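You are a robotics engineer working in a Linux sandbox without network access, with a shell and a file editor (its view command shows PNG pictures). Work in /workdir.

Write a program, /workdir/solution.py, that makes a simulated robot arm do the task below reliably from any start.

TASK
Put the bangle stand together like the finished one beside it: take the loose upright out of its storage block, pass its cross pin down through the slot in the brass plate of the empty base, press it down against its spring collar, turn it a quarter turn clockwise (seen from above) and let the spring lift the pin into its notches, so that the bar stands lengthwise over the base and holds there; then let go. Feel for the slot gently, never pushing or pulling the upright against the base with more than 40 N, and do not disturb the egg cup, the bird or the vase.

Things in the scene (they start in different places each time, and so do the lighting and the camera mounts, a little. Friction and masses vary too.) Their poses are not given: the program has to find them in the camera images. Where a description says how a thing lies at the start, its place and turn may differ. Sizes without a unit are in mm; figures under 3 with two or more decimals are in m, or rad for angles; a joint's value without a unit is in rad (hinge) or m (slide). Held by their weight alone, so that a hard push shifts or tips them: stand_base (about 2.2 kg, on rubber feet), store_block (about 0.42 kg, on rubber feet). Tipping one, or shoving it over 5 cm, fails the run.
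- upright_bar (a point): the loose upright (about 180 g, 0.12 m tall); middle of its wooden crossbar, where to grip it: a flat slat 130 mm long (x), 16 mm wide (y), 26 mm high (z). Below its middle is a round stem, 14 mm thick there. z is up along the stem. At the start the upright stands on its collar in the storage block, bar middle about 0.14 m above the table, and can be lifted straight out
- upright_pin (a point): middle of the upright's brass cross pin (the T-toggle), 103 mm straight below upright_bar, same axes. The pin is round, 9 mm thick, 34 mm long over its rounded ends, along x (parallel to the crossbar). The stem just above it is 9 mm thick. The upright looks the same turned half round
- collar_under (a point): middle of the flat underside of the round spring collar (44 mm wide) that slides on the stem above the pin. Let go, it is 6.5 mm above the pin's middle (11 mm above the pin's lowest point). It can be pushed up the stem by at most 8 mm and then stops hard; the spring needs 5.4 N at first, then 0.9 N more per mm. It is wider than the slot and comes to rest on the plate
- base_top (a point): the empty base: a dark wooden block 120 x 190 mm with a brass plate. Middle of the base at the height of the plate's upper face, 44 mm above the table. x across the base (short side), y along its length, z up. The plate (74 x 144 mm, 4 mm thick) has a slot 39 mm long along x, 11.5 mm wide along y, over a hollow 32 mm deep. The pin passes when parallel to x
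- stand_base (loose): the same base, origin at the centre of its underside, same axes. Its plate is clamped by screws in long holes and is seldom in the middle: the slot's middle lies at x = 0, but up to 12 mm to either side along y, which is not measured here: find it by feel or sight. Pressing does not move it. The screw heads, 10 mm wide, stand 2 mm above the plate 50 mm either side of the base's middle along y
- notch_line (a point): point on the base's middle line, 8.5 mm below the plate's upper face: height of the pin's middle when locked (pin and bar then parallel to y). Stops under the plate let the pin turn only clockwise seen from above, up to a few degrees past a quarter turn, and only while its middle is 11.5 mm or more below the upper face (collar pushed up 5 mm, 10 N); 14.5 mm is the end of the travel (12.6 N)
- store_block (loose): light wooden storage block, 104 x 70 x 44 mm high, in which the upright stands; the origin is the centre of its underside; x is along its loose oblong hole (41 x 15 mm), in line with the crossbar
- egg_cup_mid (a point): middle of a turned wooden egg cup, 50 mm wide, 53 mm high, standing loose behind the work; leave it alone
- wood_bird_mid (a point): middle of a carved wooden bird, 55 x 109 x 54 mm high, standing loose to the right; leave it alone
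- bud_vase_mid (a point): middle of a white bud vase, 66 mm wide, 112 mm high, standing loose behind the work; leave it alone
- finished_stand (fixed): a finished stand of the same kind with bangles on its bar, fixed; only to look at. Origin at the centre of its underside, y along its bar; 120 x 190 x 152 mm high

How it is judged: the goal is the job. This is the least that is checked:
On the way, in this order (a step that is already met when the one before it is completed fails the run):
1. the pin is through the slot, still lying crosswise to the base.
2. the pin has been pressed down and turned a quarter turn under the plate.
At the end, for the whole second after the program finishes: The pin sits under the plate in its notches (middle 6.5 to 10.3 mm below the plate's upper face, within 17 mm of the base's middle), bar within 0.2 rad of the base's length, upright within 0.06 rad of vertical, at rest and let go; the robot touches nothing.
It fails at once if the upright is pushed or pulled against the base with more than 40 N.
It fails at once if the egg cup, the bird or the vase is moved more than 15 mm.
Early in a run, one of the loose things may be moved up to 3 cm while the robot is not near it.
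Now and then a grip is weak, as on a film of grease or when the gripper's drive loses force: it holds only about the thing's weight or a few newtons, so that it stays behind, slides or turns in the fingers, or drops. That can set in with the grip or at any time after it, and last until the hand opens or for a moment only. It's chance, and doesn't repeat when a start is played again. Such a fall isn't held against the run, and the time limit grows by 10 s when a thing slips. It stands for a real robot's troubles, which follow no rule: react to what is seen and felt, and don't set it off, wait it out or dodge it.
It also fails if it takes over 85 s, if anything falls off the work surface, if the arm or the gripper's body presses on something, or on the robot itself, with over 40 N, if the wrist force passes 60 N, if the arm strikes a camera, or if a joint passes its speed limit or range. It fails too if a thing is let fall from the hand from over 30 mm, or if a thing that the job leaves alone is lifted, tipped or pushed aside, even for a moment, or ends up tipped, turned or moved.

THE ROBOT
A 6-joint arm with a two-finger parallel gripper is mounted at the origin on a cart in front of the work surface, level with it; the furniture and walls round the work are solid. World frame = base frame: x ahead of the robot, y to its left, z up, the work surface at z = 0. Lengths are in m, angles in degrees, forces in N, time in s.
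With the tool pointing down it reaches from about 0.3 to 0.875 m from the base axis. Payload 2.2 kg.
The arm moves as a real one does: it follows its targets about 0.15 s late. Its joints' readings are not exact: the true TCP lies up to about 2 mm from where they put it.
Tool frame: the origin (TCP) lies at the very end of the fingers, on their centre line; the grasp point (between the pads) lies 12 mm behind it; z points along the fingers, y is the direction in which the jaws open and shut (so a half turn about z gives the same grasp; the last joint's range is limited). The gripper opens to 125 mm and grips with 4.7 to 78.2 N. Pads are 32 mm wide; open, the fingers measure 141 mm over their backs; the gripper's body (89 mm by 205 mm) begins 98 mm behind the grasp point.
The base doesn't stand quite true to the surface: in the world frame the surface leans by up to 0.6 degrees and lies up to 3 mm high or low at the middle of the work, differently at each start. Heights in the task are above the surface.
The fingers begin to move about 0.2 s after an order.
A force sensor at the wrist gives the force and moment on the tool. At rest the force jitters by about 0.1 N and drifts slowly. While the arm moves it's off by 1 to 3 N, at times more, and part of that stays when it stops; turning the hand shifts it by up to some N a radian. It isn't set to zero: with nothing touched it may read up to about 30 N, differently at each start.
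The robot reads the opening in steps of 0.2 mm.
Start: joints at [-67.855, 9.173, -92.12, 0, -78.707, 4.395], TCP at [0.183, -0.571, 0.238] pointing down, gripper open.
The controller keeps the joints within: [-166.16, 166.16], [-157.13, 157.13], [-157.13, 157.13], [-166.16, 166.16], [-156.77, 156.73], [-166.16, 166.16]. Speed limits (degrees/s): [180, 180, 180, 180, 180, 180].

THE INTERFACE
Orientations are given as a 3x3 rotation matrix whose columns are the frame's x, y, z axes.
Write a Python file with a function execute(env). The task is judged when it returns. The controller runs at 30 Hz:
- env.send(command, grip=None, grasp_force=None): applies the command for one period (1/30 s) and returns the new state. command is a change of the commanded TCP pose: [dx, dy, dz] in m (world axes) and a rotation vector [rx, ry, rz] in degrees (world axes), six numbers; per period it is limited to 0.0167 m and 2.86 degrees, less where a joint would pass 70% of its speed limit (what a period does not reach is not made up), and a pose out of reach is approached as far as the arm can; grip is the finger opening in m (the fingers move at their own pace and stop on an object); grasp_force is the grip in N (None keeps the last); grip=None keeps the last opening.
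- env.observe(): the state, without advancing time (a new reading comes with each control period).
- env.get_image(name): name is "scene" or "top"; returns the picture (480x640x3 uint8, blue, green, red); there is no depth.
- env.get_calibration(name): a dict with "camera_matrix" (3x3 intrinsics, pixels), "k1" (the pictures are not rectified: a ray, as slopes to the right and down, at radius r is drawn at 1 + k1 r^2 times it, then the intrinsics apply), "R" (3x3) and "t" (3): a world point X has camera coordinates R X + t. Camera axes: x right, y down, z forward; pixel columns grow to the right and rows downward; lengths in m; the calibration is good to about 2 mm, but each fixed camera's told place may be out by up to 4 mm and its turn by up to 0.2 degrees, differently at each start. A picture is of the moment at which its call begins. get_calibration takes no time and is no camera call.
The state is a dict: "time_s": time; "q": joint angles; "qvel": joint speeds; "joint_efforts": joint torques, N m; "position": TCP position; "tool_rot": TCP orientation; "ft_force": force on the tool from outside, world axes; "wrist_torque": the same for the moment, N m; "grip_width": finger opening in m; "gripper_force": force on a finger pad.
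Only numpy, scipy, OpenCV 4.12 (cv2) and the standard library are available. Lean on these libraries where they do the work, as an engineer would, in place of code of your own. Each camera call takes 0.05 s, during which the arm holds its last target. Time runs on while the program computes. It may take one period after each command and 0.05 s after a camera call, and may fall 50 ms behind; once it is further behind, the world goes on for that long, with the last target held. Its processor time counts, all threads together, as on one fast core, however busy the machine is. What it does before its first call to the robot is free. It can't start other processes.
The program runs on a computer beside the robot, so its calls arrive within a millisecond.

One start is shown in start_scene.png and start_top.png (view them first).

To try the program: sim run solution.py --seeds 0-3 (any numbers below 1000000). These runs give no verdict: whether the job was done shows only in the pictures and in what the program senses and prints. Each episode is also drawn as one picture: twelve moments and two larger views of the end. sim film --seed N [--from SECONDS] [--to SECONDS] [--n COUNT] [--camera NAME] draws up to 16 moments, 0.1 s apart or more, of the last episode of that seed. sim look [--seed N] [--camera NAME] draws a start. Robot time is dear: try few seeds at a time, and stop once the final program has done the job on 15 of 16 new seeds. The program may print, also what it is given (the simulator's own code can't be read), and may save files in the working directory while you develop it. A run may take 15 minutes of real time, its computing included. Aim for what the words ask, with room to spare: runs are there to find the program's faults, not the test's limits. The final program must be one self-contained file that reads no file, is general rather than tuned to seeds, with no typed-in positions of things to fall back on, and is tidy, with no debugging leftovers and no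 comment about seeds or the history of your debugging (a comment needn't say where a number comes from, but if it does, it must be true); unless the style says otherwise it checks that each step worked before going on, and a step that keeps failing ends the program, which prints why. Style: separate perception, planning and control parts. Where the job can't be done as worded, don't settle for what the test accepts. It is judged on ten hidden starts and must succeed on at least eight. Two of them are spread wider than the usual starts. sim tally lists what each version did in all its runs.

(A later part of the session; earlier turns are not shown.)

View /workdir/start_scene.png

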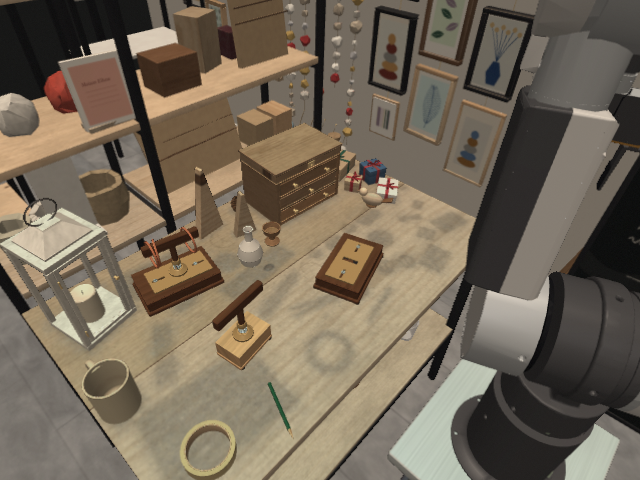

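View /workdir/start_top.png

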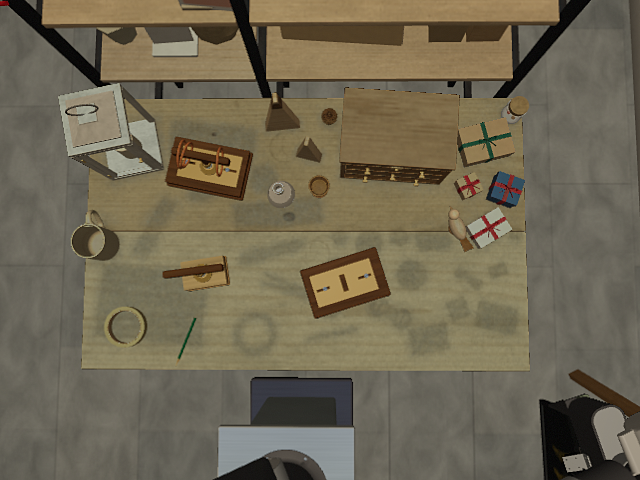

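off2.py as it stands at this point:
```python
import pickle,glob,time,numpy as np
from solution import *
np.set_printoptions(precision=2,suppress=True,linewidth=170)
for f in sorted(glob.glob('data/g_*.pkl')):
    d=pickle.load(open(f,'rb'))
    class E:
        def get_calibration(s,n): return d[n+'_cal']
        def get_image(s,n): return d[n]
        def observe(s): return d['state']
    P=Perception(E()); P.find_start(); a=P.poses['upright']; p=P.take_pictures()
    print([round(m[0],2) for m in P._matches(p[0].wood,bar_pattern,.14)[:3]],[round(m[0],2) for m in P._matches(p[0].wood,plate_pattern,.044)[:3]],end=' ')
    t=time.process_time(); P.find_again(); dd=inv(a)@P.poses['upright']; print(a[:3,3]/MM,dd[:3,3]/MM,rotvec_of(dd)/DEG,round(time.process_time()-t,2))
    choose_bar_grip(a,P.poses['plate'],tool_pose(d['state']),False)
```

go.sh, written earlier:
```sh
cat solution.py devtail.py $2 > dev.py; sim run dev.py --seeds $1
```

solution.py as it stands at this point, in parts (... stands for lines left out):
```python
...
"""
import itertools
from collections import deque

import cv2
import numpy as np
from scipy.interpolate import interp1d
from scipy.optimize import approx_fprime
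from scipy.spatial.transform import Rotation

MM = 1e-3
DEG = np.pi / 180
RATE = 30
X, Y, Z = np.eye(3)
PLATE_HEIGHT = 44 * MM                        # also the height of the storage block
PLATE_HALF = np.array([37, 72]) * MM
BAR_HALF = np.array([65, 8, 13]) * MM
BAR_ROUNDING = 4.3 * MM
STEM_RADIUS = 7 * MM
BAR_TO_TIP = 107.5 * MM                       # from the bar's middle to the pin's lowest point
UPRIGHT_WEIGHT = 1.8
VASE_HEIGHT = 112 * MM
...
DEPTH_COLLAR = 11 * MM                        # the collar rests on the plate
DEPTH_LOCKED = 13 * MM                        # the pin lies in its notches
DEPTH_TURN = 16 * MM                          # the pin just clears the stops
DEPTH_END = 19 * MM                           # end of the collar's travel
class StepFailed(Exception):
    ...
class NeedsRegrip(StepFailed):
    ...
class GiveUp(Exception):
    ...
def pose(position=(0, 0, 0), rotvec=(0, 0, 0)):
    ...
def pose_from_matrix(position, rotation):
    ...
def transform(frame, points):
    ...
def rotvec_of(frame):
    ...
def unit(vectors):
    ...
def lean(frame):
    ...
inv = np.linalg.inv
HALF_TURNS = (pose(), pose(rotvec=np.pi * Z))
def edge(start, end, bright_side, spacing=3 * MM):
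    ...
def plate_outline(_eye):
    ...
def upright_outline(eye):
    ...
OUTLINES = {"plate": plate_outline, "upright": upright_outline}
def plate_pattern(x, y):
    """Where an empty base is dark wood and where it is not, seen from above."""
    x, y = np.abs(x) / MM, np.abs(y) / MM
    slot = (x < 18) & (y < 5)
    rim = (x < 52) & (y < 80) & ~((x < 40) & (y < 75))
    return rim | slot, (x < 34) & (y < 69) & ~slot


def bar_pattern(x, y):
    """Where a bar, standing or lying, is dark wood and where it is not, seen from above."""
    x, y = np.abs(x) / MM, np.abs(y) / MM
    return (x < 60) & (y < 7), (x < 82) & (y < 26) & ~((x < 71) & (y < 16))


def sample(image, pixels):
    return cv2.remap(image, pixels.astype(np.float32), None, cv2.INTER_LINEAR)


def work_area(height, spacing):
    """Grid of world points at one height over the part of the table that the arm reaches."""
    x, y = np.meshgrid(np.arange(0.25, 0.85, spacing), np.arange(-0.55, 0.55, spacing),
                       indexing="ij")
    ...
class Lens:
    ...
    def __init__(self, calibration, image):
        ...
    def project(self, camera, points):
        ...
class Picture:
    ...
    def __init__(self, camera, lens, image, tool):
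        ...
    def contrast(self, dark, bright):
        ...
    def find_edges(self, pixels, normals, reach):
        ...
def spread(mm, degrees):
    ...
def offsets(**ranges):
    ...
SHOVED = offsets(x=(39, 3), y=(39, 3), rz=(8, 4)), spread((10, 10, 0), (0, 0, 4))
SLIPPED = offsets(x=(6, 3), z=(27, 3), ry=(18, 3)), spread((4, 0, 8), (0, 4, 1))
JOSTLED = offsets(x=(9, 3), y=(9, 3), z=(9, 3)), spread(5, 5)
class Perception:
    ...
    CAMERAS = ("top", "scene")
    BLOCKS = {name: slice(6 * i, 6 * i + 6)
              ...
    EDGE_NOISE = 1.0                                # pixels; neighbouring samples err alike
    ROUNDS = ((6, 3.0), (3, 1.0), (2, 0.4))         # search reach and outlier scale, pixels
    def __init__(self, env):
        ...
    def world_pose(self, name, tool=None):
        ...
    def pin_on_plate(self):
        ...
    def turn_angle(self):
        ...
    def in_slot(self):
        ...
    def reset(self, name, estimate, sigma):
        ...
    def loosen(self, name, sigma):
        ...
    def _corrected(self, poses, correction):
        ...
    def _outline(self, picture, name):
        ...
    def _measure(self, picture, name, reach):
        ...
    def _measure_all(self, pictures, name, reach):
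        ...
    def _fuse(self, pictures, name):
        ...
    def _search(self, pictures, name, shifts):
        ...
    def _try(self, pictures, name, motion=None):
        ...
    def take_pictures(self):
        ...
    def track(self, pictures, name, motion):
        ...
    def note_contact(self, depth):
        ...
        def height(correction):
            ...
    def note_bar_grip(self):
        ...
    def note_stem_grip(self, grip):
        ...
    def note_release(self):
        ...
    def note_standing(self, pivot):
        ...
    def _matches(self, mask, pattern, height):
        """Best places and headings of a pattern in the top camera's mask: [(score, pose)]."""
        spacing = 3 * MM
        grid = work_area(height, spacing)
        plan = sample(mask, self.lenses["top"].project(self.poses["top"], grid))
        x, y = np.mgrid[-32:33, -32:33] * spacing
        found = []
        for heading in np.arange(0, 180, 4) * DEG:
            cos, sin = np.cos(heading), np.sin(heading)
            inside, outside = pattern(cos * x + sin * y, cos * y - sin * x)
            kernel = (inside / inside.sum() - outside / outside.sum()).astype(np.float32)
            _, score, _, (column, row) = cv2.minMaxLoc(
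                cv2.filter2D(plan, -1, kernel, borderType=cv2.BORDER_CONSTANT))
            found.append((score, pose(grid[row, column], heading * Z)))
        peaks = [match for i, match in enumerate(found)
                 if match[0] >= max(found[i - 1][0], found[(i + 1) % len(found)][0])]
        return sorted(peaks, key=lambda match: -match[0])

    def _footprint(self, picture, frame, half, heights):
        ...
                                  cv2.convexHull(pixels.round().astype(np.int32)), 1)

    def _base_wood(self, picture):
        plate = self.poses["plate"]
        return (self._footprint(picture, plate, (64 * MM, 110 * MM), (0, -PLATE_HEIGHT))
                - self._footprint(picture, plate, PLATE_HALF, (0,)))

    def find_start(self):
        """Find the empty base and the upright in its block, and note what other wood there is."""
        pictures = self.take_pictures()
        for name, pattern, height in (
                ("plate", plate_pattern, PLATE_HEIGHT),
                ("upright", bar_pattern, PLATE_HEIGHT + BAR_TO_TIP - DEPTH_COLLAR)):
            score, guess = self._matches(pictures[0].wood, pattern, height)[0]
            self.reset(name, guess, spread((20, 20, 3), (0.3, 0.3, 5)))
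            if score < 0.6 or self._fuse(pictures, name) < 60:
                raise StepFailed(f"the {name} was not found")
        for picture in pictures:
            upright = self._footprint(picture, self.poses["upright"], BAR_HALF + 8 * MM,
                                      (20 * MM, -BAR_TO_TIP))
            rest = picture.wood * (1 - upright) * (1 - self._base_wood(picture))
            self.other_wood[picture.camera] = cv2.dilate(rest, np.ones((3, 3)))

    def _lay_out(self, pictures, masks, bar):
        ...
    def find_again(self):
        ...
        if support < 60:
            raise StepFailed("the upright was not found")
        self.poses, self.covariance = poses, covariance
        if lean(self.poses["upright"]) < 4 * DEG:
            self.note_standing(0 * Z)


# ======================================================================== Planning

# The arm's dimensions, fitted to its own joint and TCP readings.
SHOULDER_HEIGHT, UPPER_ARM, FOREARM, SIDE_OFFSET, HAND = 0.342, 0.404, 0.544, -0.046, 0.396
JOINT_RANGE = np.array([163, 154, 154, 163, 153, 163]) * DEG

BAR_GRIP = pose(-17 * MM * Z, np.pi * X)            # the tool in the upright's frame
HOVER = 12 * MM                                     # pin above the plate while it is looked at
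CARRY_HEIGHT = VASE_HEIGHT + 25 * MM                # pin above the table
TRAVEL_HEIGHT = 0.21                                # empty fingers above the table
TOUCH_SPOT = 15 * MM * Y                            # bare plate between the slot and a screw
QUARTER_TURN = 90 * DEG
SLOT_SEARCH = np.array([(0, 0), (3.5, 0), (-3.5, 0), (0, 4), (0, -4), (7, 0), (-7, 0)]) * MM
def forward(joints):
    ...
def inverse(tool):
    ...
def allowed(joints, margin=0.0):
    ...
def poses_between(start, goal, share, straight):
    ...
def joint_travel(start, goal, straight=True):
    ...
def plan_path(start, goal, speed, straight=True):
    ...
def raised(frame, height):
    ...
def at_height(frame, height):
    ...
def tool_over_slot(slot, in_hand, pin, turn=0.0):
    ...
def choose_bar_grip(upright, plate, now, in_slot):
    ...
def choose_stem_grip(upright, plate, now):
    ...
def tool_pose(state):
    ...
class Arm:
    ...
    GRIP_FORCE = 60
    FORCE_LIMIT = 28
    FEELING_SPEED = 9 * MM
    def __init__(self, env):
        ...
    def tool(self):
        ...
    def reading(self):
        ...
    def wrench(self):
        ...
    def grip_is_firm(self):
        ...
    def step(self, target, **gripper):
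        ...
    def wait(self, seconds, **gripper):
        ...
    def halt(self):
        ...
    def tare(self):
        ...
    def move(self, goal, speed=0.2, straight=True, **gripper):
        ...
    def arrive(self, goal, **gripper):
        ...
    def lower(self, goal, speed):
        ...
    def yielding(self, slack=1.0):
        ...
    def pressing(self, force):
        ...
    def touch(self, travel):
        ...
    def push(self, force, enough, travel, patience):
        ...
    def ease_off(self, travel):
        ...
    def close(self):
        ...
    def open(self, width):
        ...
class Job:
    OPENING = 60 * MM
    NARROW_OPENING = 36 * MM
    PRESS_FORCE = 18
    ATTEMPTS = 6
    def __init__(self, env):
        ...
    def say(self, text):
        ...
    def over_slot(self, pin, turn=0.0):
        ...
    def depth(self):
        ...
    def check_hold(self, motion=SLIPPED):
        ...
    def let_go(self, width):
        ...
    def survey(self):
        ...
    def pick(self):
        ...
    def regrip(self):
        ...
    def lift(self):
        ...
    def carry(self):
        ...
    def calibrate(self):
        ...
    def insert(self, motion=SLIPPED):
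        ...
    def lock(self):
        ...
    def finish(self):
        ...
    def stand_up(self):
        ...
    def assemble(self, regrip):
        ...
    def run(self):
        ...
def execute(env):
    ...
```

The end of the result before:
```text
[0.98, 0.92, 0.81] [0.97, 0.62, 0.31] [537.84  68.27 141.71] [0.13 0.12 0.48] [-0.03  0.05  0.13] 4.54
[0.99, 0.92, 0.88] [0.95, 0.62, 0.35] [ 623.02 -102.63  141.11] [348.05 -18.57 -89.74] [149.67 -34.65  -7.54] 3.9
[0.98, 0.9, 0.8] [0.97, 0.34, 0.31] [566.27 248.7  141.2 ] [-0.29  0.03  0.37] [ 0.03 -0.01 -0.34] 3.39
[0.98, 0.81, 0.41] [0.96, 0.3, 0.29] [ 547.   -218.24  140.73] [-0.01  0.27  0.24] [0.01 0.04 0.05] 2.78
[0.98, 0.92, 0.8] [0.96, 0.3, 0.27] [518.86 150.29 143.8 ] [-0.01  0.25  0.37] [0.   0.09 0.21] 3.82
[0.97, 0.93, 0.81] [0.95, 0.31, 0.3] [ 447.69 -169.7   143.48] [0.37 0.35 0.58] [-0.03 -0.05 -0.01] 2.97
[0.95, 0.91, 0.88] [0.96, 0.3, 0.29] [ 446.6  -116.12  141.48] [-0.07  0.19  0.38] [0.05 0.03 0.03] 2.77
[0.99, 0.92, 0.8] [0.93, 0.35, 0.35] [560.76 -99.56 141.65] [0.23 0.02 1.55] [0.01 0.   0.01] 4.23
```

```bash
cd /workdir; cat > ed.py <<'E'
s=open('/workdir/solution.py').read()
def rep(a,b):
    global s
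    assert s.count(a)==1,(s.count(a),a)
    s=s.replace(a,b)
def between(a,b,new):
    global s
    i=s.index(a); j=s.index(b,i) if b else len(s); s=s[:i]+new+s[j:]
def save(): open('/workdir/solution.py','w').write(s)
E
python3 - <<'E'
from ed import *
between('def bar_pattern','def sample','''def bar_pattern(x, y):
    """Where a bar, standing or lying, is dark wood and where it is not, seen from above."""
    x, y = np.abs(x) / MM, np.abs(y) / MM
    beside = (x < 70) & (y > 16) & (y < 26)
    beyond = (x > 71) & (x < 82) & (y < 9)
    return (x < 60) & (y < 7), beside + 4 * beyond


''')
between('    def find_start','# ======================================================================== Planning','''    def _best_of(self, pictures, name, guesses, sigma, motion=None):
        """Adopt the guess that both cameras support best."""
        outcomes = []
        for guess in guesses:
            self.reset(name, guess, sigma)
            outcomes.append(self._try(pictures, name, motion))
        support, poses, covariance = max(outcomes, key=lambda outcome: outcome[0])
        if support < 60:
            raise StepFailed(f"the {name} was not found")
        self.poses, self.covariance = poses, covariance

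    def find_start(self):
        """Find the empty base and the upright in its block, and note what other wood there is."""
        pictures = self.take_pictures()
        top, on_table = pictures[0], spread((20, 20, 3), (0.3, 0.3, 5))
        self._best_of(pictures, "plate",
                      self._matches(top.wood, plate_pattern, PLATE_HEIGHT, 0.2), on_table)
        bars = self._matches(top.wood * (1 - 0.6 * self._base_wood(top)), bar_pattern,
                             PLATE_HEIGHT + BAR_TO_TIP - DEPTH_COLLAR, 0.1)
        self._best_of(pictures, "upright", bars, on_table)
        for picture in pictures:
            upright = self._footprint(picture, self.poses["upright"], BAR_HALF + 8 * MM,
                                      (20 * MM, -BAR_TO_TIP))
            rest = picture.wood * (1 - upright) * (1 - self._base_wood(picture))
            self.other_wood[picture.camera] = cv2.dilate(rest, np.ones((3, 3)))

    def _lay_out(self, masks, bar):
        """Rough pose from a bar seen from above: tries heights, slopes and stem directions."""
        def cover(guesses, points):
            return sum(sample(mask, self.lenses[camera].project(
                self.poses[camera], transform(guesses, points))).mean(axis=1)
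                for camera, mask in zip(self.CAMERAS, masks))

        eye = self.poses["top"][:3, 3]
        heights = np.arange(10, 160, 5)[:, None] * MM
        places = eye + (bar[:3, 3] - eye) * (eye[2] - heights) / (eye[2] - bar[2, 3])
        bars = (pose(places, rotvec_of(bar))[:, None] @ offsets(ry=(24, 6))).reshape(-1, 4, 4)
        bar_score = cover(bars, np.linspace(-X, X, 12) * 60 * MM)
        best, rolls = np.argsort(-bar_score)[:60], offsets(rx=(180, 10))
        guesses = (bars[best, None] @ rolls).reshape(-1, 4, 4)
        score = (np.repeat(bar_score[best], len(rolls))
                 + cover(guesses, np.linspace(-22 * Z, -52 * Z, 6) * MM))
        above_table = transform(guesses, -BAR_TO_TIP * Z)[:, 0, 2] > 0
        return guesses[np.argmax(score * above_table)]

    def find_again(self):
        """Find the upright wherever it now stands or lies."""
        self.note_release()
        pictures = self.take_pictures()
        self.track(pictures, "plate", SHOVED)
        masks = [p.wood * (1 - 0.6 * np.maximum(self.other_wood[p.camera], self._base_wood(p)))
                 for p in pictures]
        bars = self._matches(masks[0], bar_pattern, 70 * MM, 0.25)
        masks = [cv2.GaussianBlur(mask, (0, 0), 2) for mask in masks]
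        self._best_of(pictures, "upright", [self._lay_out(masks, bar) for bar in bars],
                      spread(8, 8), JOSTLED)
        if lean(self.poses["upright"]) < 4 * DEG:
            self.note_standing(0 * Z)


''')
rep('''height):
        """Best places and headings of a pattern in the top camera's mask: [(score, pose)]."""''','''height, tolerance):
        """Poses at which a pattern fits the top camera's mask best, or within tolerance of it."""''')
rep('''        peaks = [match for i, match in enumerate(found)
                 if match[0] >= max(found[i - 1][0], found[(i + 1) % len(found)][0])]
        return sorted(peaks, key=lambda match: -match[0])
''','''        scores, places = zip(*found)
        scores = np.array(scores)
        peaks = (scores == maximum_filter1d(scores, 5, mode="wrap")) & (
            scores > scores.max() - tolerance)
        return [places[i] for i in np.argsort(-scores) if peaks[i]][:4]
''')
rep("from scipy.optimize","from scipy.ndimage import maximum_filter1d\nfrom scipy.optimize")
save()
E
sed -i '/print(\[round(m/d' off2.py; python3 off2.py; bash go.sh 3-6
```

```text
[537.84  68.27 141.71] [0.13 0.12 0.48] [-0.03  0.05  0.13] 0.6
[ 623.02 -102.63  141.11] [0.88 0.51 3.43] [169.49  -0.35  -3.64] 0.51
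[566.27 248.7  141.2 ] [-0.29  0.03  0.37] [ 0.03 -0.01 -0.34] 0.52
[ 547.   -218.24  140.73] [-0.01  0.27  0.24] [0.01 0.04 0.05] 0.53
[518.86 150.29 143.8 ] [-0.01  0.25  0.37] [0.   0.09 0.21] 0.51
[ 447.69 -169.7   143.48] [0.23 0.34 0.53] [-0.03 -0.05 -0.01] 0.5
[ 446.6  -116.12  141.48] [-0.07  0.19  0.38] [0.05 0.03 0.03] 0.51
[560.76 -99.56 141.65] [0.65 0.09 3.01] [0.01 0.   0.04] 0.5
seed 3: ran (30.33 s, 0.7 s of it while the program computed)
  peaks (forces smoothed over 0.04 s; joint_speed as a share of its limit): {'wrist_N': 19.58, 'joint_speed': 0.42}
  printed:
            [3.7 upright sup [102, 102] d [-0.08 -0.04 -0.02] [-0.01 -0.03  0.02] pin [-168.34  386.51  -11.05]]
            [10.8 plate sup [-19, 188] d [-22.23   0.25   0.22] [-0.01  0.06 -0.03] pin [21.86 -0.87 35.42]]
     10.7 s  the base has moved   pin [21.86 -0.87 35.42] turn 89.9 lean 0.2 F [-0.43 -0.33 -0.67]
            [10.9 upright sup [91, 92] d [-0.66  0.   -1.24] [0.01 0.04 0.04] pin [21.83  0.12 34.13]]
            [12.8 upright sup [92, 92] d [-0.03 -0.   -0.05] [ 0.   -0.03 -0.01] pin [ 0.24 -0.22 11.82]]
            [14.2 upright sup [74, 74] d [ 0.99  0.04 -0.05] [-0.01 -0.03  0.03] pin [ 0.34 -0.08 11.91]]
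            [15.5 upright sup [56, 56] d [ 0.04 -0.03  0.08] [-0.   -0.02  0.02] pin [ 0.54 14.64 12.  ]]
            [17.7 upright sup [53, 54] d [ 0.01 -0.02  0.03] [-0.   -0.01 -0.  ] pin [ 0.09 14.6  -0.11]]
     21.0 s  the pin is through the slot   pin [ -0.37  -0.62 -11.15] turn -0.0 lean 0.3 F [-1.15  0.13  6.  ]
     27.4 s  the pin has risen into its notches   pin [ -0.86  -0.89 -14.05] turn 90.0 lean 0.6 F [1.64 0.62 8.56]
            [29.0 upright sup [158, 158] d [ 1.68 -3.21  2.8 ] [-0.06 -0.04  0.01] pin [ -0.57  -0.07 -13.37]]
     28.9 s  the stand is put together   pin [ -0.57  -0.07 -13.37] turn 90.0 lean 0.1 F [0.04 0.03 1.37]
    key -0.0762_0.5646  0.7:F0/w125 6.2:F12/w16 6.2:F60/w16 27.6:F0/w19
seed 4: ran (29.17 s, 0.57 s of it while the program computed)
  peaks (forces smoothed over 0.04 s; joint_speed as a share of its limit): {'wrist_N': 19.35, 'joint_speed': 0.43}
  printed:
            [3.6 upright sup [35, 35] d [ 0.03 -0.    0.02] [0.02 0.02 0.02] pin [  0.61 248.48  -9.17]]
            [9.8 plate sup [-57, 169] d [-19.55   1.49   0.35] [ 0.03 -0.03  0.07] pin [19.11 -2.1  35.32]]
      9.7 s  the base has moved   pin [19.11 -2.1  35.32] turn 90.0 lean 0.0 F [ 0.11  0.61 -0.14]
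            [9.9 upright sup [87, 86] d [-1.2   0.09 -0.35] [-0.    0.09 -0.01] pin [22.85 -0.64 35.24]]
            [11.9 upright sup [95, 95] d [-0.03 -0.   -0.11] [-0.01  0.01  0.02] pin [ 0.09 -0.08 11.75]]
            [13.2 upright sup [45, 46] d [-0.24  0.02 -0.  ] [-0.01 -0.02  0.02] pin [-0.85 -0.5  12.27]]
            [14.5 upright sup [49, 48] d [-0.24  0.02 -0.07] [-0.02  0.03 -0.03] pin [ 0.24 14.53 11.89]]
            [16.5 upright sup [44, 47] d [-0.03 -0.01 -0.02] [-0.01  0.02 -0.01] pin [-0.5  14.76  0.05]]
     19.9 s  the pin is through the slot   pin [ -0.13  -0.13 -11.17] turn -0.1 lean 0.1 F [-1.91 -1.34  6.44]
     26.2 s  the pin has risen into its notches   pin [ -0.5   -0.48 -14.14] turn 89.9 lean 0.4 F [ 1.34 -0.11  8.82]
            [27.9 upright sup [141, 142] d [ 1.73 -4.99  2.8 ] [-0.    0.01  0.22] pin [ -1.66  -0.25 -13.03]]
     27.8 s  the stand is put together   pin [ -1.66  -0.25 -13.03] turn 89.9 lean 0.1 F [-0.28 -0.18  1.58]
    key -0.0745_0.5946  0.6:F0/w125 6.0:F25/w16 6.1:F60/w16 26.4:F1/w19
seed 5: ran (29.5 s, 0.6 s of it while the program computed)
  peaks (forces smoothed over 0.04 s; joint_speed as a share of its limit): {'wrist_N': 18.49, 'joint_speed': 0.42}
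  printed:
            [3.9 upright sup [52, 52] d [-0.13 -0.04 -0.07] [-0.03 -0.03  0.03] pin [-49.62 250.07 -11.02]]
            [10.1 plate sup [-105, 188] d [28.73  0.92  0.38] [-0.02 -0.02  0.05] pin [-29.15  -1.72  35.59]]
     10.0 s  the base has moved   pin [-29.15  -1.72  35.59] turn 90.0 lean 0.1 F [ 1.33  0.05 -0.56]
            [10.2 upright sup [99, 98] d [-0.29 -0.01 -0.95] [0.02 0.03 0.02] pin [-29.15  -1.12  34.52]]
            [12.3 upright sup [100, 102] d [-0.05 -0.01 -0.3 ] [ 0.01 -0.05  0.01] pin [-0.35 -0.23 11.58]]
            [13.6 upright sup [62, 60] d [-0.2  -0.   -0.04] [-0.01  0.    0.01] pin [-0.2  -0.66 11.88]]
            [14.9 upright sup [59, 59] d [-0.04  0.07 -0.1 ] [ 0.   -0.06  0.02] pin [ 0.17 14.48 11.99]]
            [16.9 upright sup [57, 57] d [-0.08  0.04 -0.11] [ 0.01 -0.03 -0.  ] pin [-0.52 14.68  0.06]]
     20.3 s  the pin is through the slot   pin [ -0.57  -0.67 -11.19] turn -0.0 lean 0.1 F [-0.84 -0.14  6.19]
     26.5 s  the pin has risen into its notches   pin [ -1.    -0.59 -14.05] turn 90.0 lean 0.3 F [1.47 0.62 8.64]
            [28.2 upright sup [155, 155] d [ 1.2  -2.76  2.15] [-0.01 -0.18 -0.05] pin [ -1.06  -0.08 -13.45]]
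     28.1 s  the stand is put together   pin [ -1.06  -0.08 -13.45] turn 90.1 lean 0.2 F [-0.34  0.16  2.49]
    key -0.0767_0.5770  0.7:F0/w125 6.3:F5/w16 6.3:F60/w16 26.8:F0/w19
seed 6: ran (29.74 s, 0.61 s of it while the program computed)
  peaks (forces smoothed over 0.04 s; joint_speed as a share of its limit): {'wrist_N': 18.52, 'joint_speed': 0.53}
  printed:
            [4.0 upright sup [86, 87] d [0.02 0.06 0.08] [-0.02 -0.01 -0.  ] pin [-120.55  234.44  -11.97]]
            [10.3 plate sup [-50, 186] d [-23.24  -2.28   0.49] [ 0.01 -0.03 -0.05] pin [22.83  1.28 35.43]]
     10.2 s  the base has moved   pin [22.83  1.28 35.43] turn 89.9 lean 0.0 F [ 3.32 -1.36 -0.41]
            [10.4 upright sup [77, 76] d [ 1.08  0.   -0.7 ] [0.   0.07 0.06] pin [21.9   0.14 34.38]]
            [12.3 upright sup [75, 75] d [ 0.    0.   -0.11] [-0.   -0.05 -0.  ] pin [ 0.05 -0.44 11.83]]
            [13.6 upright sup [47, 47] d [-1.44 -0.06 -0.08] [-0.01  0.02 -0.01] pin [-0.98 -0.91 12.  ]]
            [15.0 upright sup [61, 60] d [-0.05  0.01 -0.02] [-0.    0.    0.01] pin [-0.32 14.37 12.13]]
            [17.0 upright sup [52, 53] d [0.   0.02 0.01] [-0.  0.  0.] pin [-0.46 14.77  0.05]]
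     20.4 s  the pin is through the slot   pin [ -0.28  -0.54 -11.28] turn -0.0 lean 0.1 F [-1.05  0.13  6.2 ]
     26.8 s  the pin has risen into its notches   pin [ -1.74  -1.22 -14.1 ] turn 90.0 lean 0.3 F [2.6  0.67 8.96]
            [28.4 upright sup [144, 145] d [ 1.38 -3.83  2.72] [-0.02 -0.01  0.01] pin [ -1.73  -0.77 -13.15]]
     28.3 s  the stand is put together   pin [ -1.73  -0.77 -13.15] turn 90.1 lean 0.2 F [0.57 0.27 2.11]
    key -0.1059_0.5602  0.6:F0/w125 6.4:F27/w16 6.5:F60/w16 8.4:F27/w16 8.4:F18/w16 8.4:F60/w16 27.0:F0/w19
seed 3 drawn, picture: /workdir/pics/film_16_3.png
seed 4 drawn, picture: /workdir/pics/film_16_4.png
seed 5 drawn, picture: /workdir/pics/film_16_5.png
seed 6 drawn, picture: /workdir/pics/film_16_6.png
4 run
```

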